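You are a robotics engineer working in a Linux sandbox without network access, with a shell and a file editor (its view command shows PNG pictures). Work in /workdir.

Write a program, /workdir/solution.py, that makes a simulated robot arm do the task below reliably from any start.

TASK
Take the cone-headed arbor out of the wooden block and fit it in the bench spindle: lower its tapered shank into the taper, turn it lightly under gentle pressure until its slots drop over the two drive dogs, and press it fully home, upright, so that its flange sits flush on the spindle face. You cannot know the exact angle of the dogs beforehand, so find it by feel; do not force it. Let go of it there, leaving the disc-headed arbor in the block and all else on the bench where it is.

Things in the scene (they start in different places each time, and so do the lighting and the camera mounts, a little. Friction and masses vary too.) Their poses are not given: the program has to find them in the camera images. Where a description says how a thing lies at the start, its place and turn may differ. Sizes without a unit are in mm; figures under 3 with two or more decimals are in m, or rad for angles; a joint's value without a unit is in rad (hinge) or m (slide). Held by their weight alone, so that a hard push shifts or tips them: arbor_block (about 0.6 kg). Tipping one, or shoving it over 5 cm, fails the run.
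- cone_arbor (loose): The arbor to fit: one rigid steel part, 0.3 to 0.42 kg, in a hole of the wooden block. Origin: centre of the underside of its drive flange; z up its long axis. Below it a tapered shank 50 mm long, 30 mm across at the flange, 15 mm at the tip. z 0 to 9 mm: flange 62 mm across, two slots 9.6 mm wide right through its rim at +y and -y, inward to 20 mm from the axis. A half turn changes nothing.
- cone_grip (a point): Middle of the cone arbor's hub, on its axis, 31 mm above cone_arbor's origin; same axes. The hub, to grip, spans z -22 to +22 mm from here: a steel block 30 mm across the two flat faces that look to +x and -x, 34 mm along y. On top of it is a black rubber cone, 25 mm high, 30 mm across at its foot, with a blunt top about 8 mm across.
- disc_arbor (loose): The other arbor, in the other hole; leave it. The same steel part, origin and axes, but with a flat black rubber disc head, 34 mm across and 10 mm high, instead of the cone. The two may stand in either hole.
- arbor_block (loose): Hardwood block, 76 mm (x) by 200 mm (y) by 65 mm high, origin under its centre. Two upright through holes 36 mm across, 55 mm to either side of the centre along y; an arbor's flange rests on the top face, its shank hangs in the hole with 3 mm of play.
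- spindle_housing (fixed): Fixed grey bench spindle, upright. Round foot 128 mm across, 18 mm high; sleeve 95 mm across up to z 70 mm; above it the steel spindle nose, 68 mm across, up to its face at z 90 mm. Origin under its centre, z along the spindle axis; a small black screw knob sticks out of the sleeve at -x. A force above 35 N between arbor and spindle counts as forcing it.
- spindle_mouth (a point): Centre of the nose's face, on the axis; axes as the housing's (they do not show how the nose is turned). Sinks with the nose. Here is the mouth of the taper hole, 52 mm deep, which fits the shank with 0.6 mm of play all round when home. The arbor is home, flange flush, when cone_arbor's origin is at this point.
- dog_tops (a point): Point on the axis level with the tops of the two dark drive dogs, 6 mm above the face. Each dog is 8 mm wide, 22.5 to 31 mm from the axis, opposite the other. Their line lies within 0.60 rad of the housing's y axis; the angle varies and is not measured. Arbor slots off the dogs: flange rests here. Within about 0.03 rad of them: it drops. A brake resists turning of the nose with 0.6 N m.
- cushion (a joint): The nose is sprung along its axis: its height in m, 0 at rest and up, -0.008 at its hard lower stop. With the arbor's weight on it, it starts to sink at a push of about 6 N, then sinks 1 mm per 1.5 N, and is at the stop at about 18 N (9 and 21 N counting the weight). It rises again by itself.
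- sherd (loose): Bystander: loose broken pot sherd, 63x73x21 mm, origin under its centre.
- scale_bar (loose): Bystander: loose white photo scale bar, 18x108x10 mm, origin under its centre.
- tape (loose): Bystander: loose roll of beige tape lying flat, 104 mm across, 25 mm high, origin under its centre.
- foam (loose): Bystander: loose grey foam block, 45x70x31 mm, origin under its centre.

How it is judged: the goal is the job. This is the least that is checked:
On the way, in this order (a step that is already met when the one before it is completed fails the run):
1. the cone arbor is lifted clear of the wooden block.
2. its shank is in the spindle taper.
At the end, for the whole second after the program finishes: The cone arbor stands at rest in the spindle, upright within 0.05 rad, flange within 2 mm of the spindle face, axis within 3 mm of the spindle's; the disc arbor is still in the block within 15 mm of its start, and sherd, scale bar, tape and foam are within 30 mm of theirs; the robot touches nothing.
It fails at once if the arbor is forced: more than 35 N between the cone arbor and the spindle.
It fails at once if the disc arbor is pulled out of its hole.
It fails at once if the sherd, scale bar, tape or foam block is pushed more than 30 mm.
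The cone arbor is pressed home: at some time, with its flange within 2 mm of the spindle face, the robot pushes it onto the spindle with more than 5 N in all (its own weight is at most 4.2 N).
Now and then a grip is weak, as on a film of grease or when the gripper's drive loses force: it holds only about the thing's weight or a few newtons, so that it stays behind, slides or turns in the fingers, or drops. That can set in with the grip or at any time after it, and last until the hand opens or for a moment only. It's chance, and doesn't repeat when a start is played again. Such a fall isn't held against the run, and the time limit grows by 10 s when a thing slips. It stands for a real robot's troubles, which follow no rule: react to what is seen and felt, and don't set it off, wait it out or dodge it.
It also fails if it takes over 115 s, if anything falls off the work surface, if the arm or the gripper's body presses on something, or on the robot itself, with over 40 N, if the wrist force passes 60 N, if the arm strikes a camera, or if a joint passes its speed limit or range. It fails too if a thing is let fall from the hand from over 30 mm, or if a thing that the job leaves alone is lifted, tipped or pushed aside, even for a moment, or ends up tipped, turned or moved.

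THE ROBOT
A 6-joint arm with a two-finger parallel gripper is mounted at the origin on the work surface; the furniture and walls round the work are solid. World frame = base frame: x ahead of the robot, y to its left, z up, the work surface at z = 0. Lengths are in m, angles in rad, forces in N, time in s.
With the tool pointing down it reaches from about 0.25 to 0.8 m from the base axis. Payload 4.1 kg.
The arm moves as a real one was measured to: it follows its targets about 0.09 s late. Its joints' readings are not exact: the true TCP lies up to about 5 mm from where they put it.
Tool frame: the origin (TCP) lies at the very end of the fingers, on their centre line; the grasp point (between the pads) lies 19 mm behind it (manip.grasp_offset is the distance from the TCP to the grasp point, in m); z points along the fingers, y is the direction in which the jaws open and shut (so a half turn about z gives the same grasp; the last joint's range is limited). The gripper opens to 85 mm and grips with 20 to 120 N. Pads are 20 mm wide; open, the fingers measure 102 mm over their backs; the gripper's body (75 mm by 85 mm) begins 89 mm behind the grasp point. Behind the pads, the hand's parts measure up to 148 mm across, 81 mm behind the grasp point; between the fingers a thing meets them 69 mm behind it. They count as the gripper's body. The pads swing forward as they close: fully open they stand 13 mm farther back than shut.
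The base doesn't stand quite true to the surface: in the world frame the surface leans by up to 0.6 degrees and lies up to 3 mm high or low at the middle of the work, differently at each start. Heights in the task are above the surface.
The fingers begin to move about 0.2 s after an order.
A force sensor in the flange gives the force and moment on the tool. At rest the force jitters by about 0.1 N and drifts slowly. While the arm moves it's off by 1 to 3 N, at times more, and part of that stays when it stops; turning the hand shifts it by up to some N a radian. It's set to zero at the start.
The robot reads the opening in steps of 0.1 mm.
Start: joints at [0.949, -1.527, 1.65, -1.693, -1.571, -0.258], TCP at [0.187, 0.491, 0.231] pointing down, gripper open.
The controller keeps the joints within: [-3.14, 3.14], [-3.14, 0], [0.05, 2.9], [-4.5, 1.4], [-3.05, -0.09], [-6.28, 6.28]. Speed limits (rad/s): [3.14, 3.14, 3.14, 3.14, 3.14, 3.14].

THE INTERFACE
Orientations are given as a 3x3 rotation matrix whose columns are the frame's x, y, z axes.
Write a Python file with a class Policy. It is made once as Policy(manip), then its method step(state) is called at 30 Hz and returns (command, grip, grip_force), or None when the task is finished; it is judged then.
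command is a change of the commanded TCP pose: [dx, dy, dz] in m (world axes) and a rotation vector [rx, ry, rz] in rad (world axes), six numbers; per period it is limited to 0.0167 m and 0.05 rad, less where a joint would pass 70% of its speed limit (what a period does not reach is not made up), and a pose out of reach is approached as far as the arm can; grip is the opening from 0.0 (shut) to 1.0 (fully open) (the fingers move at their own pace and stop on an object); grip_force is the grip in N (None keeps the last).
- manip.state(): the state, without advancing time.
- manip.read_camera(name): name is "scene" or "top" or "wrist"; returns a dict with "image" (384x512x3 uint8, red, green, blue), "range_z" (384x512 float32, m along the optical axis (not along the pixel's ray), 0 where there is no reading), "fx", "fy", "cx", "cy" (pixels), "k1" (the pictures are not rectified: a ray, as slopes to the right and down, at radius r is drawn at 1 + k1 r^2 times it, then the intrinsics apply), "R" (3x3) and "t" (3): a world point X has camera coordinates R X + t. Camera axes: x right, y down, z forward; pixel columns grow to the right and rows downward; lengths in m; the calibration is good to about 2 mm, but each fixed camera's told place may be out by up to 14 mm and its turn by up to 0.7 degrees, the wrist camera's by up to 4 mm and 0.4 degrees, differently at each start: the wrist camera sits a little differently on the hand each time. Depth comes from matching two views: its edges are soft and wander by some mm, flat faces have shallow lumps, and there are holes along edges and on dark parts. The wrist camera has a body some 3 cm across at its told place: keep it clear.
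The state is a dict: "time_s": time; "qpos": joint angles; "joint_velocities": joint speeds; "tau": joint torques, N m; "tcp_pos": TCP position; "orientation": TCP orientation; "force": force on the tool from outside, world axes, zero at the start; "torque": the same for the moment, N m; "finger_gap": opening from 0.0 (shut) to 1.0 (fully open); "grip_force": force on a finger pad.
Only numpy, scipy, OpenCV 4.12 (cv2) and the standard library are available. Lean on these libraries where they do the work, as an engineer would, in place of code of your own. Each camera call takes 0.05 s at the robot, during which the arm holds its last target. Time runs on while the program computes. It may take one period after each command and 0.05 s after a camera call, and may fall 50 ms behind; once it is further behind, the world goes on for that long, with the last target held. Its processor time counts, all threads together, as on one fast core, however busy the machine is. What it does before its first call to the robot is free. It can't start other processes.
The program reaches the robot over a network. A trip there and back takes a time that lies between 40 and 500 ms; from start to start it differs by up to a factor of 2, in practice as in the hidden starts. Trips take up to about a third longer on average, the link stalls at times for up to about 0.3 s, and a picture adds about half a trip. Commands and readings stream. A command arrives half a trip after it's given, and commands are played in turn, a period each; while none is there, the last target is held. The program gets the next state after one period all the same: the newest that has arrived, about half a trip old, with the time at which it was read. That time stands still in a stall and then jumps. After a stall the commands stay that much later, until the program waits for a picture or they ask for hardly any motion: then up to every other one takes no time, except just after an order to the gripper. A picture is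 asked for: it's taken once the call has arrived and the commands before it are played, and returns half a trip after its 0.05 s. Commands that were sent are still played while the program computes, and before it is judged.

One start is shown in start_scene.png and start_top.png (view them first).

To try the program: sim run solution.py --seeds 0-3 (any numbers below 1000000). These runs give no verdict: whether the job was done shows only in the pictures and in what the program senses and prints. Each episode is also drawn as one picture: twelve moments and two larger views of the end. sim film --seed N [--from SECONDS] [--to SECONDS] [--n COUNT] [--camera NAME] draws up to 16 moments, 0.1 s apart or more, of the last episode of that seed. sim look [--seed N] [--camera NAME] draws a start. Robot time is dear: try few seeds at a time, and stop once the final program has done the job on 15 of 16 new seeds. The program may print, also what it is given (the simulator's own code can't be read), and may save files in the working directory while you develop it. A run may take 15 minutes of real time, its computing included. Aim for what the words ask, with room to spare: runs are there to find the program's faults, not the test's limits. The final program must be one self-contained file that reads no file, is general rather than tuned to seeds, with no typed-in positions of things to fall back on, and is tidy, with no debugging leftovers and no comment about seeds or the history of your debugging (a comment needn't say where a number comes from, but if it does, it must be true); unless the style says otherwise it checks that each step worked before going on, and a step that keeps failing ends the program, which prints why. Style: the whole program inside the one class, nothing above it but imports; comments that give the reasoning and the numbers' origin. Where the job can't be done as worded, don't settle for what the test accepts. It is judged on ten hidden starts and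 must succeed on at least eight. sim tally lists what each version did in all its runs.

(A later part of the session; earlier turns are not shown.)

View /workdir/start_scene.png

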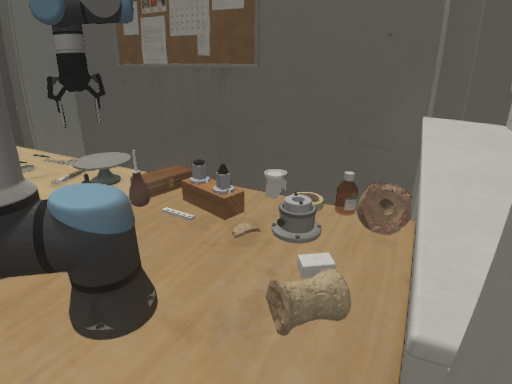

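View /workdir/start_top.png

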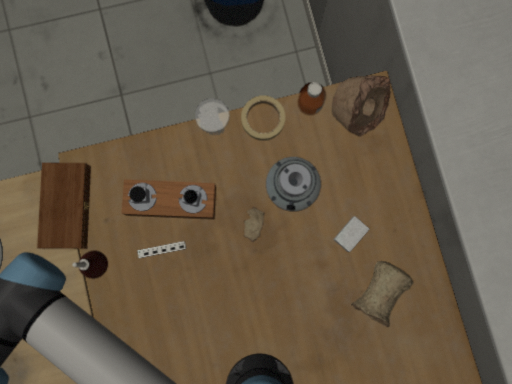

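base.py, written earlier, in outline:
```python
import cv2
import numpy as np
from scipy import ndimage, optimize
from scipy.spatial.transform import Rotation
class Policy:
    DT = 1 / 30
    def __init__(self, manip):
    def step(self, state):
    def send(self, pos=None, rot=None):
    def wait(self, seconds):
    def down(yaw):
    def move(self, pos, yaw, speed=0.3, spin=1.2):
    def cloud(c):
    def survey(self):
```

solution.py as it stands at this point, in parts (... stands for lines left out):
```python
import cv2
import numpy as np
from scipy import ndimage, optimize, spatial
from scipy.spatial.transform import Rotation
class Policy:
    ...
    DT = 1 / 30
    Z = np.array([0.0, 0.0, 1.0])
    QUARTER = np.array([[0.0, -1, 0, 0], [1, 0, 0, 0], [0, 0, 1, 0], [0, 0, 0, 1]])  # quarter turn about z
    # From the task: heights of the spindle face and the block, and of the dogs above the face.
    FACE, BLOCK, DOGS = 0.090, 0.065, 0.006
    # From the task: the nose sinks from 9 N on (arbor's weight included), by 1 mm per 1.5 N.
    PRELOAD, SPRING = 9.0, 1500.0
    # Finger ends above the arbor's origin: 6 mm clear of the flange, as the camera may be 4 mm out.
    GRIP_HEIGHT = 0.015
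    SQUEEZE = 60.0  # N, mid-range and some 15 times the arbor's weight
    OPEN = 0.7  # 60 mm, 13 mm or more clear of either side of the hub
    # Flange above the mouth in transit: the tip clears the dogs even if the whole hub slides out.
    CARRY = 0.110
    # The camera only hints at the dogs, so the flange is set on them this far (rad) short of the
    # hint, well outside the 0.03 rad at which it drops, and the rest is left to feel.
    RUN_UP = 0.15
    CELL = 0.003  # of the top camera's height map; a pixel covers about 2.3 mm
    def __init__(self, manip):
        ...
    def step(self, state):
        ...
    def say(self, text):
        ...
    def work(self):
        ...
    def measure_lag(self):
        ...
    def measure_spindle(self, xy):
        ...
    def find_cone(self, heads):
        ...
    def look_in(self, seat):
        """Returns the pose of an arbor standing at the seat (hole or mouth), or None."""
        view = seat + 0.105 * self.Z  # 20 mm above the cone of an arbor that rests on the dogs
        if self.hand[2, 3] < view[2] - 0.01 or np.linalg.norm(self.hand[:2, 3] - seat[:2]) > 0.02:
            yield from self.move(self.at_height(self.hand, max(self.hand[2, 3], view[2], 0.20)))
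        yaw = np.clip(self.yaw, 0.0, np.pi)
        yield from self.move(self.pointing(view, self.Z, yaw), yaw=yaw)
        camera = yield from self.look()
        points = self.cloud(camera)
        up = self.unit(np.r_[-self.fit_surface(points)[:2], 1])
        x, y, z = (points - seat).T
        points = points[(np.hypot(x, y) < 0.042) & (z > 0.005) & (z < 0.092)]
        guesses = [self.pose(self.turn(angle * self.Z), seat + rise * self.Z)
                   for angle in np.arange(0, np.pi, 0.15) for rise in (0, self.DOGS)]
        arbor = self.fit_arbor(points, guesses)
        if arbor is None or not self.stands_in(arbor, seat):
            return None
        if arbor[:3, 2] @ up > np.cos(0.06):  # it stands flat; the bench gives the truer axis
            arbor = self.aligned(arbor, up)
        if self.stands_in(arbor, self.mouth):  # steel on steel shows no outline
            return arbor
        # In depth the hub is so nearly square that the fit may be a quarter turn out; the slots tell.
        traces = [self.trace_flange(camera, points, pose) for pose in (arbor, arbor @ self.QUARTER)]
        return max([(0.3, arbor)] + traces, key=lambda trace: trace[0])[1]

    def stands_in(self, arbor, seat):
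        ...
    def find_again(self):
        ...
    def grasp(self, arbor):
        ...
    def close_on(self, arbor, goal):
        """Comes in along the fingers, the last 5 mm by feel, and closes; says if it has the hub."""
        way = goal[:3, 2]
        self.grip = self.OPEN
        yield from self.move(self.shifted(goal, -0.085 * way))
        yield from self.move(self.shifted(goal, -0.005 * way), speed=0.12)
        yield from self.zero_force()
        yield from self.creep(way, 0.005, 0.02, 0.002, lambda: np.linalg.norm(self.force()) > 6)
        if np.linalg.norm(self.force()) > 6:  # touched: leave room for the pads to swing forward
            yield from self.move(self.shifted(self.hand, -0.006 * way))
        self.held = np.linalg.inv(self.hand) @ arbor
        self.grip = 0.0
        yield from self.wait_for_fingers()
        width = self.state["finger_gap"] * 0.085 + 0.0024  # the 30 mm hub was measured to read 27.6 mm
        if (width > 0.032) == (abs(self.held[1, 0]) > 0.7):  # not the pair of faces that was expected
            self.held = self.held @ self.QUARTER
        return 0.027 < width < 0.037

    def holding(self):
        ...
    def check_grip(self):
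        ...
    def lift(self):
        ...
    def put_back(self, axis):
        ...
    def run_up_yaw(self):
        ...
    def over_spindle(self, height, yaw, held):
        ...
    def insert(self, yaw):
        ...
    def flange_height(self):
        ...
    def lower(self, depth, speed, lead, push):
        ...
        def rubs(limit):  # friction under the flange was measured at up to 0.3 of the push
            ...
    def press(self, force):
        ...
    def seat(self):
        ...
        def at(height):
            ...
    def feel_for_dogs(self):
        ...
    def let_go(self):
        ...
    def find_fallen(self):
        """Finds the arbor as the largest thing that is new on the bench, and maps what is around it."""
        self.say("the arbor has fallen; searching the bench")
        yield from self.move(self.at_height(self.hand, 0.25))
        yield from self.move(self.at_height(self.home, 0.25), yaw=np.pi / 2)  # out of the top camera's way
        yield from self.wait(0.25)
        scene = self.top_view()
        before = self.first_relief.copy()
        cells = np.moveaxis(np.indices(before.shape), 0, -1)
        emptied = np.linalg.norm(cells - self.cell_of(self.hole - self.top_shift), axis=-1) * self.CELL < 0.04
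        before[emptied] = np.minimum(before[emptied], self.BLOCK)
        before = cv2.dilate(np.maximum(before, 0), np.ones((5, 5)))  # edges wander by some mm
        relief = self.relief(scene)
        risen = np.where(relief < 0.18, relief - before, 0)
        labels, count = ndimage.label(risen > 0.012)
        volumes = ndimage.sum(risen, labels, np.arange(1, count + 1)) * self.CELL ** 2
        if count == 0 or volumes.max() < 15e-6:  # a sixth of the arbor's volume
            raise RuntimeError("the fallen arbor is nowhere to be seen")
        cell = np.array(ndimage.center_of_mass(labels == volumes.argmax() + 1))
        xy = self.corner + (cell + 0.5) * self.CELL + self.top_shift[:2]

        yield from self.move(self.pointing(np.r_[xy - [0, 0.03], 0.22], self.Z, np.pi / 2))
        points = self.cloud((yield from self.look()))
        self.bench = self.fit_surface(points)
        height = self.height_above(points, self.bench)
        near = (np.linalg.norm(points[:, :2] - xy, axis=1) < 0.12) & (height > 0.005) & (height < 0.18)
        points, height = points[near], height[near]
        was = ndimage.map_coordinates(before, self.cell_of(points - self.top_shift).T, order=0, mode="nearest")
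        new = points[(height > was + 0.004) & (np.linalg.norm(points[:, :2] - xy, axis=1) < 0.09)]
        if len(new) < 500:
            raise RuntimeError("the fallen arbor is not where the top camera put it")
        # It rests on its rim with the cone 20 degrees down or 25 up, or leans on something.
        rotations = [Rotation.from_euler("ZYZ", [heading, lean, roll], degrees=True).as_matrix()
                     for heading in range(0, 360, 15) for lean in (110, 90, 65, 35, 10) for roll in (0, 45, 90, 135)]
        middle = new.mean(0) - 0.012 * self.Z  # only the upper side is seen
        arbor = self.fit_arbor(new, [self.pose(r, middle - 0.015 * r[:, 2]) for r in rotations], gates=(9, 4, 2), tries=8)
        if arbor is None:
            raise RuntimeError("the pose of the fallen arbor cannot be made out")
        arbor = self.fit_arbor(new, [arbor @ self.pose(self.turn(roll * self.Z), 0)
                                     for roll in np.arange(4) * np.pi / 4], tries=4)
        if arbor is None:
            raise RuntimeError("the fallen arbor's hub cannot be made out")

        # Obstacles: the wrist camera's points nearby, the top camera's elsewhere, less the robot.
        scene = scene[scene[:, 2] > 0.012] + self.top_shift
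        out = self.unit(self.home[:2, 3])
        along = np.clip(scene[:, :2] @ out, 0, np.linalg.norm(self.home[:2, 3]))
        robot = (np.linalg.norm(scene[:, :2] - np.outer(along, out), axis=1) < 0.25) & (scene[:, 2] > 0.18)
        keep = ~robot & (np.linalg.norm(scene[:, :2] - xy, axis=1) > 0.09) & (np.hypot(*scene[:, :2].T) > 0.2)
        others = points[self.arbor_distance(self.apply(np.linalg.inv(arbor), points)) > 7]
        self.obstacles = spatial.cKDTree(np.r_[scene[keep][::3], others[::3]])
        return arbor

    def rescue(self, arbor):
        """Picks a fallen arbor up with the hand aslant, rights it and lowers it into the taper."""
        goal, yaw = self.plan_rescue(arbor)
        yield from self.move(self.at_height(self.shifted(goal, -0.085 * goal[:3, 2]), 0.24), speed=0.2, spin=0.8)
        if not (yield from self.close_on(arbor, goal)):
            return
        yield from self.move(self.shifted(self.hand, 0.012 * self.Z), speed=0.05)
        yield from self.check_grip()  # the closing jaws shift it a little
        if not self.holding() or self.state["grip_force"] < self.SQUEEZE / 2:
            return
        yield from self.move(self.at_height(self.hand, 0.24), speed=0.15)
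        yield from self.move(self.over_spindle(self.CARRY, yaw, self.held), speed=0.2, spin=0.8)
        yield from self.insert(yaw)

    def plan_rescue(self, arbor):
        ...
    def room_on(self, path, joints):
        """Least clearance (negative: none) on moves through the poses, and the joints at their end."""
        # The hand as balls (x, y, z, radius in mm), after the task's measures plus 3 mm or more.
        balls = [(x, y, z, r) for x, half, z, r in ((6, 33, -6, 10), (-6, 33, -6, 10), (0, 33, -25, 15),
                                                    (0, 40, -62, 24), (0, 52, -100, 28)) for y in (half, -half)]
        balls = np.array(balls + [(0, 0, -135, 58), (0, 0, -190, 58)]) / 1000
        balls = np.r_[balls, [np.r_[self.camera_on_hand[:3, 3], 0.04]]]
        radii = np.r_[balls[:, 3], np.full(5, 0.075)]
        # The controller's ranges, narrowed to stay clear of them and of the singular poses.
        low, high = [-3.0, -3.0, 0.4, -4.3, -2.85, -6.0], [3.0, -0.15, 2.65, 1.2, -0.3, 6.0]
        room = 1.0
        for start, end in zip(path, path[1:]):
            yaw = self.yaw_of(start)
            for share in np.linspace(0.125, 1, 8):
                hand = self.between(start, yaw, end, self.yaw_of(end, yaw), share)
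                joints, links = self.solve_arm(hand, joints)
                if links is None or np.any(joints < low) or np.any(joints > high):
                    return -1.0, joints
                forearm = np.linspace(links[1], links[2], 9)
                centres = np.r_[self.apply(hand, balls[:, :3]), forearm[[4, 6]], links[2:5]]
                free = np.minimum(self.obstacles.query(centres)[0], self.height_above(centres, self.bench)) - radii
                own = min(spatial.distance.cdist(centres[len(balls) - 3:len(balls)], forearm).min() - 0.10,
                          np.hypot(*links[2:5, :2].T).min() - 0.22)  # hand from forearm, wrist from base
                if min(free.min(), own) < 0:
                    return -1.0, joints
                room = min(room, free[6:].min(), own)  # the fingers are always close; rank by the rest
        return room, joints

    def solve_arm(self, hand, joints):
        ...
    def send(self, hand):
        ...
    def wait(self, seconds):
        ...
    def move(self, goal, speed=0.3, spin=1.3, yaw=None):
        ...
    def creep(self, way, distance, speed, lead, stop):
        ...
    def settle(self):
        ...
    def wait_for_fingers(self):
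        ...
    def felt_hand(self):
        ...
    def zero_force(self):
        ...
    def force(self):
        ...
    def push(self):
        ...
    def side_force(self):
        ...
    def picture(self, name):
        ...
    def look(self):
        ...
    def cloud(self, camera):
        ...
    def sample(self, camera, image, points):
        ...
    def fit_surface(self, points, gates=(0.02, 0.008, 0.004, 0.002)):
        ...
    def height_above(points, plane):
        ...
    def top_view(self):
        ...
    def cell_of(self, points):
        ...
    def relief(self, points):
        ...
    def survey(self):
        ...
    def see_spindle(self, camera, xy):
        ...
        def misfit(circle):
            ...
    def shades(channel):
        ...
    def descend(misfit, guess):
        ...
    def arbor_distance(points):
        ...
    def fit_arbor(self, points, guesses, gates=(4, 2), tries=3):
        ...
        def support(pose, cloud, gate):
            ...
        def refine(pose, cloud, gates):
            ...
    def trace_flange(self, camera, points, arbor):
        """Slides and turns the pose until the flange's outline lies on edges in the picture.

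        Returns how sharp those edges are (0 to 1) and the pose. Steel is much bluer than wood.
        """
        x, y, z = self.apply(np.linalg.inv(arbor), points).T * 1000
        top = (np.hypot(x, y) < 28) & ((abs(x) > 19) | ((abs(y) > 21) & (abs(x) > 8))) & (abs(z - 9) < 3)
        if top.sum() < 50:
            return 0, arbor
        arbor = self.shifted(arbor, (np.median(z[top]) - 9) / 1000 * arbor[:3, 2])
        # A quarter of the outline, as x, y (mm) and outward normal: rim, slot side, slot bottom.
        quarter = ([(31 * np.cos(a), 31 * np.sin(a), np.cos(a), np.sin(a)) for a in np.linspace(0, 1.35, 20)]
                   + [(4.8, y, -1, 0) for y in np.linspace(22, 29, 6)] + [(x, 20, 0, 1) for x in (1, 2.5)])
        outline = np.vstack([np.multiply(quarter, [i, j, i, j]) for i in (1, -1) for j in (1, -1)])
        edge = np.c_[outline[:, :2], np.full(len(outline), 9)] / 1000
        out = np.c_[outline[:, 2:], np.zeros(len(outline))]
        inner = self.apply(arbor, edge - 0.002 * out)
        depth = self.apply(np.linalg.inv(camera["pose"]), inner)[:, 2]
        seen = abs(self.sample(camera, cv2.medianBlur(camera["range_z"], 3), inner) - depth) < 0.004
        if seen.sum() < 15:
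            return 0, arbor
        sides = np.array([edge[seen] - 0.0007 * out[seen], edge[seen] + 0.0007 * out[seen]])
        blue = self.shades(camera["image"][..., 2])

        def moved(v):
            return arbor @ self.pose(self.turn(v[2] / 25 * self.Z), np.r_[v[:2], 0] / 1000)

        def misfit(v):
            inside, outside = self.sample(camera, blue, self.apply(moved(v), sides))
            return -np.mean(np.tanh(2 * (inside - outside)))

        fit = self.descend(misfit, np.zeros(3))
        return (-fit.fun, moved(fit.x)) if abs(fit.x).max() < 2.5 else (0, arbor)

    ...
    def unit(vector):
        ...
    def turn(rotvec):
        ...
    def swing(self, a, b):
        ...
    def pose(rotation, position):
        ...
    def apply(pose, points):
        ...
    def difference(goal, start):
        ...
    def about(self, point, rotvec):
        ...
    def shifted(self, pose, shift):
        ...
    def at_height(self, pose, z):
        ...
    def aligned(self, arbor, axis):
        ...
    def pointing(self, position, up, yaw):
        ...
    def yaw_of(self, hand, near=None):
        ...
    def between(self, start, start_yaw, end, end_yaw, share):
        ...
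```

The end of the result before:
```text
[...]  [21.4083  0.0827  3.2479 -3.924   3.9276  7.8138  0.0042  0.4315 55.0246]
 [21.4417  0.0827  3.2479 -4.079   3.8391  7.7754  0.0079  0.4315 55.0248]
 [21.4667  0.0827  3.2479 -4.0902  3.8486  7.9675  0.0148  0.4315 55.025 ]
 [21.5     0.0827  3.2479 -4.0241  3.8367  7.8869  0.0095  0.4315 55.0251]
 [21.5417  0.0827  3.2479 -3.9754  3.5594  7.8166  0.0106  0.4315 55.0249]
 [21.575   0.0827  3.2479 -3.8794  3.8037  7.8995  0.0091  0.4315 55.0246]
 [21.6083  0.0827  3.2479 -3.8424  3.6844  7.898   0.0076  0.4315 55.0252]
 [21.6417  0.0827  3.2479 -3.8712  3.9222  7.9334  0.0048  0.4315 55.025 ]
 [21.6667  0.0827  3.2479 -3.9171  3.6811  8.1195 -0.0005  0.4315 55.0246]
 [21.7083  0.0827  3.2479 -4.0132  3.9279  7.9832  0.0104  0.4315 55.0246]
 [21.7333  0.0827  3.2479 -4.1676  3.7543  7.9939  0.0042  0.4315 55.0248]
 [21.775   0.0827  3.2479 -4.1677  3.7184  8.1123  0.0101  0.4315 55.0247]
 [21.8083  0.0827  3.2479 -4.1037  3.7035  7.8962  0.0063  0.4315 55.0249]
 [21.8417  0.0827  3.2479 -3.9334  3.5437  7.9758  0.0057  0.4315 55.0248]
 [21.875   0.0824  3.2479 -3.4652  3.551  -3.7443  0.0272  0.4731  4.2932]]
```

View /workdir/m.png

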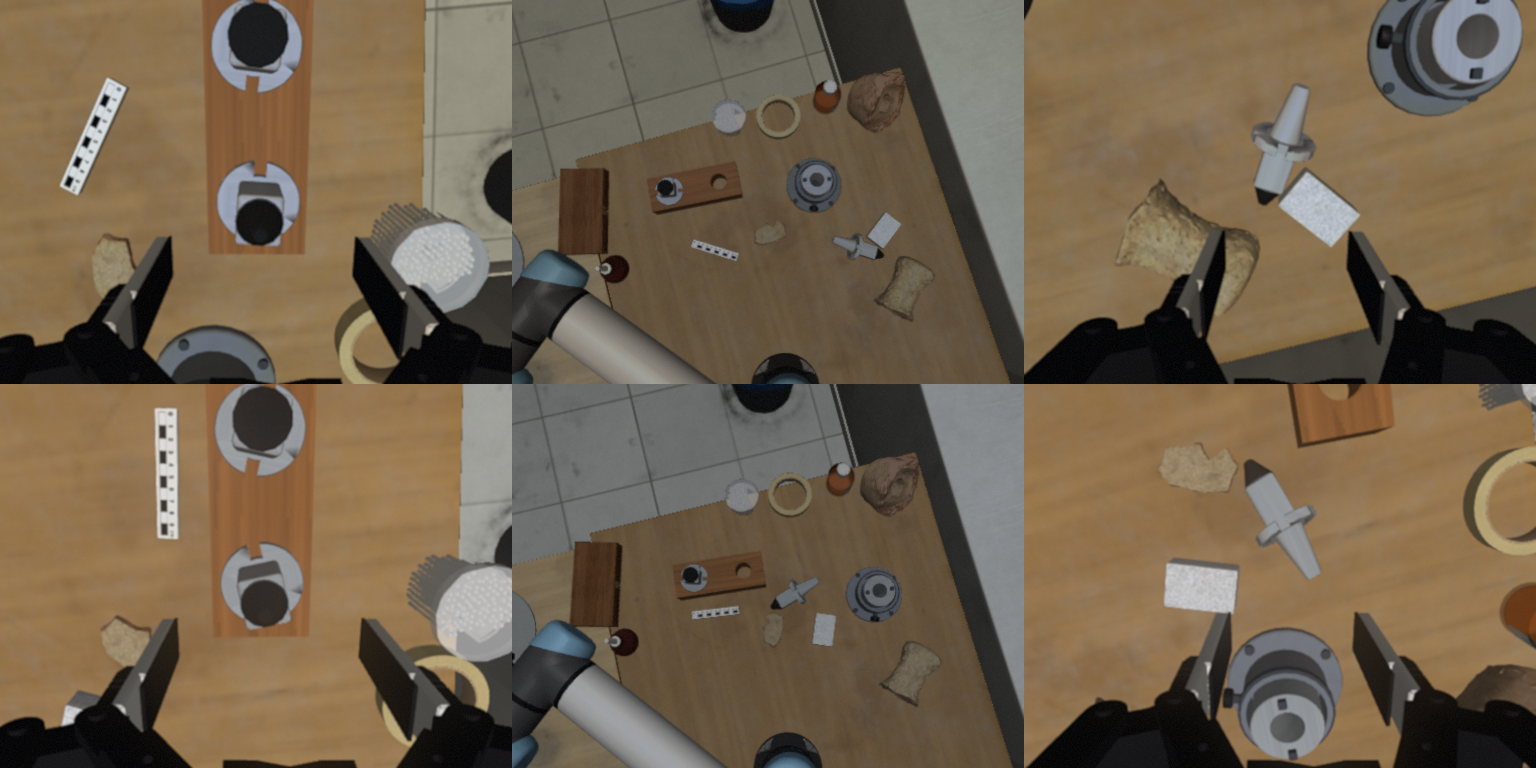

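```bash
cd /workdir; cat > off3.py <<'E'
import pickle,glob,time,numpy as np,cv2,sys
from src import Policy
np.set_printoptions(precision=3,suppress=True,linewidth=190)
def drive(g):
    try:
        while True: next(g)
    except StopIteration as e: return e.value
def load(f):
    d=pickle.load(open(f,'rb')); p=Policy(None); vars(p).update(d['vars']); p.note=lambda *a:None
    return d,p
if sys.argv[1]=='stand':
  for f in sorted(glob.glob('d/run_*')):
    d,p=load(f)
    for k,c in enumerate(d['pics']):
        if k<5 or c['name']!='wrist' or c['range_z'] is None: continue
        h=c['hand'][:3,3]; L=d['log']; gap=L[np.searchsorted(L[:,0],c['time'])-1,14]
        if gap<.6 or min(abs(h[2]-.105-p.hole[2]),abs(h[2]-.105-p.mouth[2]))>.002: continue
        p.state={'time_s':0}; p.hand=c['hand']; p.picture=lambda n:dict(c); n=[]; p.note=lambda *a:n.append(a)
        t=time.process_time(); A=drive(p.look_in(h-[0,0,.105]))
        print(f,k,'sp' if abs(h[2]-.105-p.mouth[2])<.002 else 'bl',round(time.process_time()-t,2),[(int(x[2]),round(float(x[5]%np.pi),3)) if x[0]=='fit' else (x[2],round(float(x[3]),2)) for x in n],None if A is None else round(np.arctan2(A[1,1],A[0,1])%np.pi,3), round(p.dogs%np.pi,3))
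else:
  for f in sys.argv[2:]:
    d,p=load(f); i=[k for k,c in enumerate(d['pics']) if c['name']=='top'][1]
    L=d['log']; j=np.searchsorted(L[:,0],d['pics'][i+1]['time']+.01)-1
    p.state={'time_s':0,'qpos':L[j,19:25]}; pics=iter(d['pics'][i:]); p.picture=lambda n:dict(next(pics)); p.hand=d['pics'][i]['hand']
    A=drive(p.find_fallen()); p.note=print
    t=time.process_time()
    try: print(p.plan_rescue(A))
    except RuntimeError as e: print(e)
    print(time.process_time()-t)
E
python3 - <<'E'
s=open('/workdir/src.py').read()
s=s.replace('''        guesses = [self.pose(self.turn(angle * self.Z), seat + rise * self.Z)
                   for angle in np.arange(0, np.pi, 0.15) for rise in (0, self.DOGS)]
        arbor = self.fit_arbor(points, guesses)
''','''        guesses = [self.pose(self.turn(angle * self.Z), seat + 0.002 * self.Z) for angle in np.arange(8) * np.pi / 8]
        arbor = self.fit_arbor(points, guesses, gates=(6, 3, 2), tries=8)
''')
s=s.replace("if abs(fit.x).max() < 2.5 else","if abs(fit.x[:2]).max() < 2.5 else")
s=s.replace('''                    return -1.0, joints
                forearm''','''                    self.note('ik', share, joints, links is None)
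                    return -1.0, joints
                forearm''').replace('''< 0:
                    return -1.0, joints''','''< 0:
                    self.note('hit', share, end[:3, 3], free.argmin(), round(free.min(), 4), round(own, 3), centres[free.argmin()])
                    return -1.0, joints''')
open('/workdir/src.py','w').write(s)
E
export OMP_NUM_THREADS=1; python3 off3.py stand; python3 off3.py plan d/run_0.01811.pkl d/run_0.03880.pkl
```

```text
d/run_-0.00030.pkl 5 bl 0.65 [(3933, 1.419), (array([-0.133, -0.438,  0.726]), -0.75), (array([-0.385,  0.136,  1.515]), -0.49)] 1.448 1.06
d/run_-0.00030.pkl 8 bl 0.58 [(3900, 1.467), (array([-0.14 , -0.497,  0.217]), -0.75), (array([-0.45 ,  0.116,  0.946]), -0.5)] 1.475 1.06
d/run_-0.00030.pkl 12 sp 0.54 [(3693, 1.054)] 1.054 1.06
d/run_0.00118.pkl 5 bl 0.71 [(3875, 1.578), (array([0.199, 0.453, 0.248]), -0.76), (array([ 0.468, -0.091,  0.568]), -0.51)] 1.588 2.134
d/run_0.00118.pkl 9 sp 0.56 [(3837, 2.094)] 2.094 2.134
d/run_0.01811.pkl 5 bl 0.64 [(3907, 1.684), (array([0.086, 0.551, 0.635]), -0.79), (array([ 0.497, -0.048,  1.613]), -0.53)] 1.709 1.592
d/run_0.01811.pkl 7 bl 0.6 [(3890, 1.702), (array([0.156, 0.545, 0.524]), -0.8), (array([ 0.513, -0.129,  0.866]), -0.54)] 1.723 1.592
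d/run_0.01811.pkl 10 sp 0.05 [] None 1.592
d/run_0.01811.pkl 11 bl 0.05 [] None 1.592
d/run_0.02164.pkl 5 bl 0.64 [(3856, 1.458), (array([0.223, 0.078, 0.68 ]), -0.75), (array([ 0.062, -0.161,  1.652]), -0.5)] 1.486 1.671
d/run_0.02164.pkl 9 sp 0.56 [(3848, 1.66)] 1.66 1.671
d/run_0.03076.pkl 5 bl 0.65 [(3819, 1.218), (array([-0.016, -0.286,  0.932]), -0.79), (array([-0.27 , -0.072,  1.196]), -0.53)] 1.255 1.528
d/run_0.03076.pkl 7 bl 0.51 [(3845, 1.245), (array([-0.215, -0.225,  0.773]), -0.8), (array([-0.287,  0.163,  0.906]), -0.53)] 1.276 1.528
d/run_0.03076.pkl 11 sp 0.55 [(3864, 1.502)] 1.502 1.528
d/run_0.03523.pkl 5 bl 0.61 [(3964, 1.175), (array([-0.1  , -0.338,  0.735]), -0.69), (array([-0.353,  0.053,  1.107]), -0.46)] 1.204 2.289
d/run_0.03523.pkl 9 sp 0.48 [(3915, 2.266)] 2.266 2.289
d/run_0.03618.pkl 5 bl 0.7 [(3897, 1.788), (array([-0.171, -0.101,  0.927]), -0.73), (array([-0.085,  0.193,  0.884]), -0.48)] 1.825 1.329
d/run_0.03618.pkl 8 sp 0.57 [(3841, 1.303)] 1.303 1.329
d/run_0.03673.pkl 5 bl 0.71 [(3903, 1.416), (array([0.135, 0.601, 0.499]), -0.73), (array([ 0.543, -0.129,  0.168]), -0.48)] 1.436 2.108
d/run_0.03673.pkl 8 sp 0.55 [(3879, 2.107)] 2.107 2.108
d/run_0.03880.pkl 5 bl 0.6 [(3980, 1.954), (array([0.239, 0.278, 0.358]), -0.71), (array([ 0.237, -0.235,  1.277]), -0.48)] 1.968 1.756
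d/run_0.03880.pkl 6 bl 0.55 [(3966, 1.951), (array([-0.225,  0.237,  0.709]), -0.66), (array([0.232, 0.163, 0.584]), -0.57)] 1.98 1.756
d/run_0.03880.pkl 9 bl 0.05 [] None 1.756
d/run_0.03880.pkl 10 sp 0.05 [] None 1.756
d/run_0.03919.pkl 5 bl 0.61 [(3833, 1.116), (array([ 0.071, -0.908,  0.67 ]), -0.71), (array([-0.845, -0.138,  1.072]), -0.48)] 1.143 1.988
d/run_0.03919.pkl 9 sp 0.52 [(3858, 1.979)] 1.98 1.988
  0.0 s: the arbor has fallen; searching the bench
hit 0.5 [ 0.281 -0.243  0.073] 11 -0.0062 0.121 [ 0.24  -0.373  0.288]
hit 0.25 [ 0.281 -0.243  0.073] 12 -0.0123 0.128 [ 0.231 -0.424  0.275]
hit 0.5 [ 0.28  -0.247  0.077] 11 -0.0072 0.12 [ 0.239 -0.377  0.291]
hit 0.25 [ 0.28  -0.247  0.077] 12 -0.0105 0.128 [ 0.229 -0.428  0.276]
hit 0.5 [ 0.279 -0.251  0.081] 11 -0.0077 0.12 [ 0.237 -0.382  0.293]
hit 0.25 [ 0.279 -0.251  0.081] 12 -0.009 0.128 [ 0.228 -0.433  0.277]
hit 0.75 [ 0.284 -0.234  0.081] 3 -0.0028 0.123 [ 0.25  -0.233  0.122]
hit 0.375 [ 0.284 -0.234  0.081] 12 -0.0011 0.126 [ 0.238 -0.4    0.288]
hit 0.75 [ 0.283 -0.238  0.085] 3 -0.0032 0.123 [ 0.249 -0.236  0.125]
hit 0.5 [ 0.283 -0.238  0.085] 12 -0.0185 0.126 [ 0.237 -0.403  0.271]
hit 0.75 [ 0.282 -0.241  0.09 ] 3 -0.0005 0.123 [ 0.248 -0.239  0.129]
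hit 0.5 [ 0.282 -0.241  0.09 ] 12 -0.0165 0.126 [ 0.236 -0.407  0.273]
hit 0.875 [ 0.287 -0.224  0.087] 5 -0.0016 0.095 [ 0.252 -0.225  0.128]
hit 0.75 [ 0.287 -0.224  0.087] 12 -0.0035 0.095 [ 0.247 -0.37   0.261]
hit 0.875 [ 0.286 -0.227  0.092] 5 -0.0009 0.097 [ 0.251 -0.228  0.133]
hit 0.75 [ 0.286 -0.227  0.092] 12 -0.0035 0.097 [ 0.246 -0.372  0.265]
hit 1.0 [ 0.285 -0.229  0.098] 5 -0.0061 0.099 [ 0.25 -0.23  0.12]
hit 0.75 [ 0.285 -0.229  0.098] 12 -0.003 0.099 [ 0.245 -0.375  0.269]
hit 0.5 [ 0.29  -0.214  0.091] 5 -0.0037 0.053 [ 0.257 -0.21   0.189]
hit 0.5 [ 0.29  -0.214  0.091] 4 -0.0037 0.053 [ 0.257 -0.21   0.189]
hit 0.5 [ 0.29  -0.215  0.097] 1 -0.0039 0.054 [ 0.259 -0.201  0.176]
hit 0.5 [ 0.29  -0.215  0.097] 2 -0.0039 0.054 [ 0.259 -0.201  0.176]
hit 0.5 [ 0.289 -0.217  0.103] 1 -0.0065 0.055 [ 0.259 -0.203  0.179]
hit 0.5 [ 0.289 -0.217  0.103] 2 -0.0065 0.055 [ 0.259 -0.203  0.179]
there is no clear way to pick up the fallen arbor
0.8622584079999998
  0.0 s: the arbor has fallen; searching the bench
hit 0.375 [0.348 0.046 0.24 ] 0 0.0657 -0.014 [ 0.394 -0.033  0.243]
hit 0.375 [0.348 0.046 0.24 ] 2 0.068 -0.014 [ 0.405 -0.009  0.238]
hit 0.375 [0.346 0.05  0.24 ] 0 0.0665 -0.015 [ 0.394 -0.032  0.243]
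hit 0.375 [0.346 0.05  0.24 ] 2 0.0691 -0.015 [ 0.404 -0.008  0.238]
hit 0.375 [0.343 0.054 0.24 ] 0 0.0674 -0.015 [ 0.393 -0.03   0.243]
hit 0.375 [0.343 0.054 0.24 ] 2 0.0703 -0.015 [ 0.403 -0.006  0.238]
hit 0.375 [0.353 0.038 0.24 ] 0 0.062 -0.006 [ 0.397 -0.037  0.241]
hit 0.375 [0.353 0.038 0.24 ] 2 0.0646 -0.006 [ 0.407 -0.012  0.237]
hit 0.375 [0.351 0.041 0.24 ] 0 0.0627 -0.006 [ 0.396 -0.036  0.241]
hit 0.375 [0.351 0.041 0.24 ] 2 0.0655 -0.006 [ 0.406 -0.011  0.237]
hit 0.375 [0.349 0.044 0.24 ] 0 0.0633 -0.007 [ 0.395 -0.035  0.241]
hit 0.375 [0.349 0.044 0.24 ] 2 0.0664 -0.007 [ 0.405 -0.01   0.237]
hit 0.5 [0.358 0.029 0.24 ] 0 0.0697 -0.006 [ 0.386 -0.037  0.244]
hit 0.5 [0.358 0.029 0.24 ] 2 0.0716 -0.006 [ 0.405 -0.004  0.239]
hit 0.5 [0.357 0.032 0.24 ] 0 0.0704 -0.006 [ 0.386 -0.036  0.244]
hit 0.5 [0.357 0.032 0.24 ] 2 0.0725 -0.007 [ 0.404 -0.003  0.239]
hit 0.5 [0.355 0.034 0.24 ] 0 0.0711 -0.007 [ 0.385 -0.035  0.244]
hit 0.5 [0.355 0.034 0.24 ] 2 0.0735 -0.008 [ 0.404 -0.002  0.239]
hit 0.75 [0.364 0.02  0.24 ] 2 0.0871 -0.005 [ 0.351 -0.024  0.244]
hit 0.75 [0.364 0.02  0.24 ] 2 0.086 -0.005 [0.402 0.012 0.243]
hit 0.75 [0.363 0.021 0.24 ] 2 0.0875 -0.006 [ 0.351 -0.023  0.244]
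hit 0.75 [0.363 0.021 0.24 ] 2 0.087 -0.006 [0.401 0.013 0.243]
hit 0.625 [0.362 0.023 0.24 ] 0 0.0773 -0.0 [ 0.375 -0.035  0.244]
hit 0.625 [0.362 0.023 0.24 ] 2 0.0776 -0.0 [0.404 0.003 0.241]
there is no clear way to pick up the fallen arbor
0.3572591489999999
```

```bash
cd /workdir; python3 - <<'E'
s=open('/workdir/src.py').read()
def R(a,b):
    global s
    assert s.count(a)==1,a
    s=s.replace(a,b)
R('''        near = (np.linalg.norm(points[:, :2] - xy, axis=1) < 0.12) & (height > 0.005) & (height < 0.18)
        points, height = points[near], height[near]
        was = ndimage.map_coordinates(before, self.cell_of(points - self.top_shift).T, order=0, mode="nearest")
        new = points[(height > was + 0.004) & (np.linalg.norm(points[:, :2] - xy, axis=1) < 0.09)]
''','''        was, now = (ndimage.map_coordinates(chart, self.cell_of(points - self.top_shift).T, order=0, mode="nearest")
                    for chart in (before, cv2.dilate(relief, np.ones((5, 5)))))
        # What stands higher than the top camera saw is the fingers and the smear along their edges.
        near = (np.linalg.norm(points[:, :2] - xy, axis=1) < 0.10) & (height > 0.005) & (height < now + 0.012)
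        points, new = points[near], points[near & (height > was + 0.004)]
''')
R("OPEN = 0.7  # 60 mm, 13 mm or more clear of either side of the hub","OPEN = 0.58  # about 50 mm: 8 mm or more clear of either side of the hub")
R('''((6, 33, -6, 10), (-6, 33, -6, 10), (0, 33, -25, 15),
                                                    (0, 40, -62, 24), (0, 52, -100, 28))''','''((6, 29, -5, 9), (-6, 29, -5, 9), (0, 29, -25, 14),
                                                    (0, 35, -62, 24), (0, 50, -100, 28))''')
R("after the task's measures plus 3 mm or more","a little larger than the task's measures")
R('''                forearm = np.linspace(links[1], links[2], 9)
''','''                aside = links[3] - links[2]  # the upper arm runs as far to the side as the wrist does
                base = np.r_[np.linspace(0 * self.Z, links[0], 4), np.linspace(links[0], links[1], 9) + aside]
                forearm = np.linspace(links[1], links[2], 9)
''')
R('''                own = min(spatial.distance.cdist(centres[len(balls) - 3:len(balls)], forearm).min() - 0.10,
                          np.hypot(*links[2:5, :2].T).min() - 0.22)  # hand from forearm, wrist from base
''','''                body = centres[len(balls) - 3:len(balls)]
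                own = min(spatial.distance.cdist(body, forearm).min() - 0.10,
                          spatial.distance.cdist(np.r_[body, links[2:5]], base).min() - 0.15)
''')
R('''        if (width > 0.032) == (abs(self.held[1, 0]) > 0.7):  # not the pair of faces that was expected
            self.held = self.held @ self.QUARTER
        return 0.027 < width < 0.037
''','''        if (width > 0.032) == (abs(self.held[1, 0]) > 0.7):  # not the pair of faces that was expected
            self.held = self.held @ self.QUARTER
        return min(abs(width - 0.030), abs(width - 0.034)) < 0.0012
''')
R("and closes; says if it has the hub.","and closes; says if it has the hub squarely.")
R('''        if not (yield from self.close_on(arbor, goal)):
            return
        yield from self.move(self.shifted(self.hand, 0.012''','''        yield from self.close_on(arbor, goal)  # any hold on the hub will do for this
        yield from self.move(self.shifted(self.hand, 0.012''')
R("0.4, -4.3, -2.85, -6.0], [3.0, -0.15, 2.65,","0.4, -4.3, -2.85, -6.0], [3.0, -0.15, 2.75,")
open('/workdir/src.py','w').write(s)
E
export OMP_NUM_THREADS=1; python3 off3.py plan d/run_0.01811.pkl d/run_0.03880.pkl
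```

```text
  0.0 s: the arbor has fallen; searching the bench
hit 0.5 [ 0.281 -0.243  0.073] 11 -0.0062 0.121 [ 0.24  -0.373  0.288]
hit 0.25 [ 0.281 -0.243  0.073] 12 -0.0122 0.128 [ 0.231 -0.424  0.275]
hit 0.5 [ 0.28  -0.247  0.077] 11 -0.0072 0.12 [ 0.239 -0.377  0.291]
hit 0.25 [ 0.28  -0.247  0.077] 12 -0.0104 0.128 [ 0.229 -0.428  0.276]
hit 0.5 [ 0.279 -0.251  0.081] 11 -0.0077 0.12 [ 0.237 -0.382  0.293]
hit 0.25 [ 0.279 -0.251  0.081] 12 -0.0089 0.128 [ 0.228 -0.433  0.277]
hit 0.875 [ 0.284 -0.234  0.081] 11 -0.0004 0.123 [ 0.25  -0.341  0.254]
hit 0.375 [ 0.284 -0.234  0.081] 12 -0.0011 0.126 [ 0.238 -0.4    0.288]
hit 0.875 [ 0.283 -0.238  0.085] 11 -0.0021 0.123 [ 0.249 -0.344  0.259]
hit 0.5 [ 0.283 -0.238  0.085] 12 -0.0185 0.126 [ 0.237 -0.403  0.271]
hit 0.875 [ 0.282 -0.241  0.09 ] 11 -0.0033 0.123 [ 0.248 -0.347  0.263]
hit 0.5 [ 0.282 -0.241  0.09 ] 12 -0.0165 0.126 [ 0.236 -0.407  0.273]
hit 0.625 [ 0.298 -0.189  0.01 ] 2 -0.0016 0.123 [ 0.32  -0.218  0.041]
hit 0.75 [ 0.287 -0.224  0.087] 12 -0.0035 0.123 [ 0.247 -0.37   0.261]
hit 0.75 [ 0.298 -0.192  0.016] 2 -0.0047 0.123 [ 0.32  -0.216  0.037]
hit 0.75 [ 0.286 -0.227  0.092] 12 -0.0035 0.123 [ 0.246 -0.372  0.265]
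hit 0.75 [ 0.297 -0.194  0.021] 2 -0.0005 0.123 [ 0.319 -0.219  0.042]
hit 0.75 [ 0.285 -0.229  0.098] 12 -0.003 0.122 [ 0.246 -0.375  0.269]
hit 0.75 [ 0.298 -0.191  0.009] 2 -0.0078 0.118 [ 0.321 -0.212  0.033]
hit 0.75 [ 0.298 -0.191  0.009] 1 -0.0078 0.118 [ 0.321 -0.212  0.033]
hit 0.75 [ 0.297 -0.193  0.015] 2 -0.0029 0.118 [ 0.321 -0.214  0.039]
hit 0.75 [ 0.297 -0.193  0.015] 1 -0.0029 0.118 [ 0.321 -0.214  0.039]
hit 0.875 [ 0.297 -0.195  0.021] 2 -0.0068 0.118 [ 0.321 -0.213  0.035]
hit 0.875 [ 0.297 -0.195  0.021] 1 -0.0068 0.118 [ 0.321 -0.213  0.035]
there is no clear way to pick up the fallen arbor
1.5069991420000006
  0.0 s: the arbor has fallen; searching the bench
hit 0.75 [ 0.38  -0.007  0.014] 7 -0.0023 0.04 [0.379 0.063 0.071]
hit 0.75 [ 0.38  -0.007  0.014] 6 -0.0023 0.04 [0.379 0.063 0.071]
hit 0.875 [ 0.378 -0.003  0.018] 7 -0.0041 0.04 [0.38  0.061 0.068]
hit 0.875 [ 0.378 -0.003  0.018] 6 -0.0041 0.04 [0.38  0.061 0.068]
hit 0.875 [0.376 0.001 0.022] 7 -0.0017 0.041 [0.378 0.064 0.072]
hit 0.875 [0.376 0.001 0.022] 6 -0.0017 0.041 [0.378 0.064 0.072]
hit 0.75 [ 0.379 -0.005  0.012] 7 -0.0026 0.048 [0.383 0.056 0.079]
hit 0.75 [ 0.379 -0.005  0.012] 6 -0.0026 0.048 [0.383 0.056 0.079]
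hit 0.875 [ 0.377 -0.002  0.017] 7 -0.0052 0.047 [0.385 0.053 0.075]
hit 0.875 [ 0.377 -0.002  0.017] 6 -0.0052 0.047 [0.385 0.053 0.075]
hit 0.875 [0.375 0.001 0.022] 7 -0.0018 0.049 [0.383 0.057 0.08 ]
hit 0.875 [0.375 0.001 0.022] 6 -0.0018 0.049 [0.383 0.057 0.08 ]
hit 0.75 [ 0.378 -0.003  0.011] 7 -0.0009 0.063 [0.389 0.047 0.085]
hit 0.75 [ 0.378 -0.003  0.011] 6 -0.0009 0.063 [0.389 0.047 0.085]
hit 0.875 [ 0.376 -0.001  0.016] 7 -0.0038 0.061 [0.39  0.045 0.081]
hit 0.875 [ 0.376 -0.001  0.016] 6 -0.0038 0.061 [0.39  0.045 0.081]
hit 1.0 [0.375 0.002 0.022] 7 -0.006 0.06 [0.391 0.044 0.077]
hit 1.0 [0.375 0.002 0.022] 6 -0.006 0.06 [0.391 0.044 0.077]
hit 0.875 [ 0.377 -0.001  0.01 ] 7 -0.0009 0.079 [0.396 0.035 0.079]
hit 0.875 [ 0.377 -0.001  0.01 ] 6 -0.0009 0.079 [0.396 0.035 0.079]
hit 1.0 [0.376 0.001 0.016] 7 -0.0024 0.077 [0.397 0.034 0.075]
hit 1.0 [0.376 0.001 0.016] 6 -0.0024 0.077 [0.397 0.034 0.075]
hit 1.0 [0.375 0.002 0.021] 7 -0.0005 0.079 [0.396 0.036 0.081]
hit 1.0 [0.375 0.002 0.021] 6 -0.0005 0.079 [0.396 0.036 0.081]
there is no clear way to pick up the fallen arbor
2.109683991
```

```bash
cd /workdir; python3 - <<'E'
s=open('/workdir/src.py').read()
def R(a,b):
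    global s
    assert s.count(a)==1,a
    s=s.replace(a,b)
R('''        balls = [(x, y, z, r) for x, half, z, r in ((6, 29, -5, 9), (-6, 29, -5, 9), (0, 29, -25, 14),
                                                    (0, 35, -62, 24), (0, 50, -100, 28)) for y in (half, -half)]
''','''        finger = ((6, 29, -5, 9), (-6, 29, -5, 9), (0, 29, -22, 13), (0, 30, -42, 14), (0, 38, -66, 19), (0, 50, -100, 27))
        balls = [(x, side * y, z, r) for x, y, z, r in finger for side in (1, -1)]
''')
R("free[6:].min()","free[12:].min()")
open('/workdir/src.py','w').write(s)
E
export OMP_NUM_THREADS=1; python3 off3.py plan d/run_0.03880.pkl
```

```text
  0.0 s: the arbor has fallen; searching the bench
hit 0.875 [ 0.38  -0.007  0.014] 9 -0.0026 0.039 [0.384 0.061 0.067]
hit 0.875 [ 0.38  -0.007  0.014] 8 -0.0026 0.039 [0.384 0.061 0.067]
hit 0.875 [ 0.378 -0.003  0.018] 9 -0.0002 0.04 [0.381 0.065 0.071]
hit 0.875 [ 0.378 -0.003  0.018] 8 -0.0002 0.04 [0.381 0.065 0.071]
hit 1.0 [0.376 0.001 0.022] 9 -0.0021 0.039 [0.383 0.062 0.068]
hit 1.0 [0.376 0.001 0.022] 8 -0.0021 0.039 [0.383 0.062 0.068]
hit 0.875 [ 0.379 -0.005  0.012] 9 -0.0038 0.046 [0.388 0.054 0.074]
hit 0.875 [ 0.379 -0.005  0.012] 8 -0.0038 0.046 [0.388 0.054 0.074]
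hit 0.875 [ 0.377 -0.002  0.017] 9 -0.0004 0.047 [0.386 0.057 0.079]
hit 0.875 [ 0.377 -0.002  0.017] 8 -0.0004 0.047 [0.386 0.057 0.079]
hit 1.0 [0.375 0.001 0.022] 9 -0.0031 0.046 [0.387 0.055 0.075]
hit 1.0 [0.375 0.001 0.022] 8 -0.0031 0.046 [0.387 0.055 0.075]
hit 0.875 [ 0.378 -0.003  0.011] 9 -0.0022 0.06 [0.393 0.046 0.079]
hit 0.875 [ 0.378 -0.003  0.011] 8 -0.0022 0.06 [0.393 0.046 0.079]
hit 1.0 [ 0.376 -0.001  0.016] 9 -0.0042 0.058 [0.394 0.044 0.075]
hit 1.0 [ 0.376 -0.001  0.016] 8 -0.0042 0.058 [0.394 0.044 0.075]
hit 1.0 [0.375 0.002 0.022] 9 -0.0014 0.06 [0.392 0.047 0.081]
hit 1.0 [0.375 0.002 0.022] 8 -0.0014 0.06 [0.392 0.047 0.081]
hit 0.125 [ 0.373 -0.197  0.133] 17 -0.0012 0.051 [ 0.621 -0.315  0.323]
hit 0.625 [ 0.375 -0.205  0.133] 19 -0.0006 0.037 [ 0.642 -0.05   0.17 ]
hit 0.875 [ 0.38  -0.21   0.133] 19 -0.0011 0.011 [0.534 0.057 0.144]
ik 0.75 [ 0.01  -1.584  2.363 -2.467 -2.861 -1.003] False
ik 0.875 [-0.227 -1.248  2.658 -4.368 -2.383 -2.624] False
ik 0.625 [-0.764 -2.325  2.819 -3.168 -1.421  1.996] False
ik 0.875 [-1.832 -2.355  2.61  -0.803 -0.264  0.226] False
hit 0.375 [ 0.401 -0.19   0.133] 14 -0.0049 0.141 [ 0.243 -0.292  0.124]
hit 0.875 [ 0.396 -0.183  0.237] 19 -0.0395 0.152 [ 0.231 -0.419  0.283]
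hit 0.75 [ 0.388 -0.181  0.237] 14 -0.0187 0.138 [ 0.398 -0.338  0.233]
hit 0.75 [ 0.381 -0.183  0.237] 14 -0.0126 0.114 [ 0.489 -0.308  0.231]
hit 0.875 [ 0.375 -0.189  0.237] 19 -0.0421 0.079 [ 0.642 -0.312  0.281]
plan 90.0 1 0 0.015 0.029371949442657856 [-1. -1. -1. -1. -1. -1. -1. -1. -1. -1. -1. -1.]
hit 1.0 [ 0.373 -0.196  0.237] 19 0.0088 -0.012 [ 0.681 -0.196  0.236]
hit 0.75 [ 0.375 -0.204  0.237] 2 0.1218 -0.005 [ 0.371 -0.128  0.222]
hit 0.5 [ 0.381 -0.209  0.237] 2 0.1377 -0.006 [ 0.382 -0.083  0.219]
hit 0.375 [ 0.388 -0.211  0.237] 0 0.1582 -0.003 [ 0.377 -0.055  0.223]
hit 0.375 [ 0.396 -0.209  0.237] 0 0.158 -0.006 [ 0.376 -0.055  0.223]
ik 0.625 [-0.764 -2.325  2.819 -3.168 -1.421 -1.145] False
ik 0.875 [-1.832 -2.355  2.61  -0.803 -0.264 -2.915] False
hit 1.0 [ 0.401 -0.19   0.133] 13 -0.0112 0.118 [ 0.236 -0.285  0.134]
hit 0.875 [ 0.396 -0.183  0.237] 19 -0.0395 0.124 [ 0.231 -0.419  0.283]
hit 0.875 [ 0.388 -0.181  0.237] 13 -0.0344 0.098 [ 0.383 -0.347  0.266]
hit 0.875 [ 0.381 -0.183  0.237] 19 -0.0401 0.064 [ 0.532 -0.424  0.283]
hit 0.875 [ 0.375 -0.189  0.237] 19 -0.0421 0.03 [ 0.642 -0.312  0.281]
plan 90.0 1 3.141592653589793 0.015 0.029371949442657856 [-1. -1. -1. -1. -1. -1. -1. -1. -1. -1. -1. -1.]
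hit 0.125 [ 0.379 -0.197  0.133] 17 -0.0012 0.051 [ 0.627 -0.316  0.323]
hit 0.75 [ 0.38  -0.202  0.133] 19 -0.0061 0.038 [ 0.647 -0.047  0.157]
hit 0.875 [ 0.383 -0.205  0.133] 19 -0.005 0.012 [0.537 0.062 0.144]
ik 0.75 [ 0.023 -1.591  2.354 -2.407 -2.862 -0.956] False
ik 0.875 [-0.208 -1.249  2.662 -4.367 -2.401 -2.619] False
ik 0.625 [-0.772 -2.361  2.824 -3.136 -1.414  1.993] False
ik 0.625 [-2.366 -4.418  2.832 -0.994 -0.217  0.272] True
hit 0.375 [ 0.396 -0.193  0.133] 14 -0.004 0.139 [ 0.238 -0.295  0.124]
hit 0.875 [ 0.393 -0.188  0.237] 19 -0.0392 0.152 [ 0.229 -0.423  0.283]
hit 0.75 [ 0.388 -0.187  0.237] 14 -0.0224 0.138 [ 0.398 -0.342  0.233]
hit 0.75 [ 0.384 -0.188  0.237] 14 -0.0166 0.114 [ 0.491 -0.312  0.231]
hit 0.875 [ 0.38  -0.192  0.237] 19 -0.0421 0.078 [ 0.647 -0.315  0.281]
plan 90.0 1 0 0.009 0.03422891097500696 [-1. -1. -1. -1. -1. -1. -1. -1. -1. -1. -1. -1.]
hit 1.0 [ 0.379 -0.196  0.237] 19 0.0077 -0.012 [ 0.687 -0.196  0.236]
hit 0.75 [ 0.38  -0.201  0.237] 2 0.122 -0.004 [ 0.374 -0.126  0.222]
hit 0.5 [ 0.384 -0.204  0.237] 2 0.1395 -0.005 [ 0.383 -0.079  0.219]
hit 0.375 [ 0.388 -0.205  0.237] 0 0.1603 -0.002 [ 0.376 -0.052  0.223]
hit 0.375 [ 0.393 -0.204  0.237] 0 0.1601 -0.006 [ 0.374 -0.052  0.223]
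ik 0.625 [-0.772 -2.361  2.824 -3.136 -1.414 -1.149] False
ik 0.625 [-2.366 -4.418  2.832 -0.994 -0.217 -2.869] True
hit 1.0 [ 0.396 -0.193  0.133] 13 -0.0108 0.117 [ 0.231 -0.288  0.135]
hit 0.875 [ 0.393 -0.188  0.237] 19 -0.0392 0.124 [ 0.229 -0.423  0.283]
hit 0.875 [ 0.388 -0.187  0.237] 13 -0.0382 0.097 [ 0.383 -0.352  0.266]
hit 0.875 [ 0.384 -0.188  0.237] 19 -0.0408 0.063 [ 0.535 -0.429  0.283]
hit 0.875 [ 0.38  -0.192  0.237] 19 -0.0421 0.029 [ 0.647 -0.315  0.281]
plan 90.0 1 3.141592653589793 0.009 0.03422891097500696 [-1. -1. -1. -1. -1. -1. -1. -1. -1. -1. -1. -1.]
hit 0.125 [ 0.385 -0.197  0.133] 17 -0.0011 0.05 [ 0.634 -0.316  0.323]
hit 0.75 [ 0.385 -0.199  0.133] 19 -0.0038 0.038 [ 0.652 -0.044  0.157]
hit 0.875 [ 0.386 -0.2    0.133] 19 -0.0086 0.012 [0.54  0.067 0.144]
ik 0.75 [ 0.036 -1.597  2.345 -2.346 -2.862 -0.909] False
ik 0.875 [-0.189 -1.25   2.665 -4.365 -2.42  -2.613] False
ik 0.625 [-0.781 -2.399  2.828 -3.102 -1.406  1.989] False
ik 0.75 [-3.035 -3.078  2.439  0.337 -1.394 -0.559] False
hit 0.375 [ 0.39  -0.196  0.133] 14 -0.0021 0.137 [ 0.232 -0.298  0.124]
hit 0.875 [ 0.39  -0.194  0.237] 19 -0.0394 0.151 [ 0.226 -0.427  0.283]
hit 0.75 [ 0.388 -0.193  0.237] 14 -0.0259 0.138 [ 0.397 -0.346  0.233]
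hit 0.75 [ 0.387 -0.194  0.237] 14 -0.0207 0.114 [ 0.493 -0.315  0.231]
hit 0.875 [ 0.386 -0.195  0.237] 19 -0.0419 0.078 [ 0.651 -0.317  0.281]
plan 90.0 1 0 0.003 0.03921361267775802 [-1. -1. -1. -1. -1. -1. -1. -1. -1. -1. -1. -1.]
hit 1.0 [ 0.385 -0.196  0.237] 19 0.0071 -0.013 [ 0.693 -0.196  0.236]
hit 0.75 [ 0.386 -0.198  0.237] 2 0.1223 -0.004 [ 0.378 -0.123  0.222]
hit 0.5 [ 0.387 -0.199  0.237] 2 0.1413 -0.004 [ 0.384 -0.076  0.219]
hit 0.375 [ 0.388 -0.199  0.237] 0 0.1625 -0.002 [ 0.376 -0.048  0.223]
hit 0.375 [ 0.39  -0.199  0.237] 0 0.1622 -0.007 [ 0.372 -0.049  0.223]
ik 0.625 [-0.781 -2.399  2.828 -3.102 -1.406 -1.153] False
ik 0.75 [-3.035 -3.078  2.439  0.337 -1.394 -3.701] False
hit 1.0 [ 0.39  -0.196  0.133] 13 -0.0098 0.116 [ 0.226 -0.291  0.135]
hit 0.875 [ 0.39  -0.194  0.237] 19 -0.0394 0.123 [ 0.226 -0.427  0.283]
hit 0.875 [ 0.388 -0.193  0.237] 13 -0.0412 0.097 [ 0.382 -0.357  0.266]
hit 0.875 [ 0.387 -0.194  0.237] 19 -0.0416 0.063 [ 0.537 -0.433  0.283]
hit 0.875 [ 0.386 -0.195  0.237] 19 -0.0419 0.029 [ 0.651 -0.317  0.281]
plan 90.0 1 3.141592653589793 0.003 0.03921361267775802 [-1. -1. -1. -1. -1. -1. -1. -1. -1. -1. -1. -1.]
there is no clear way to pick up the fallen arbor
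2.5109660620000005
```

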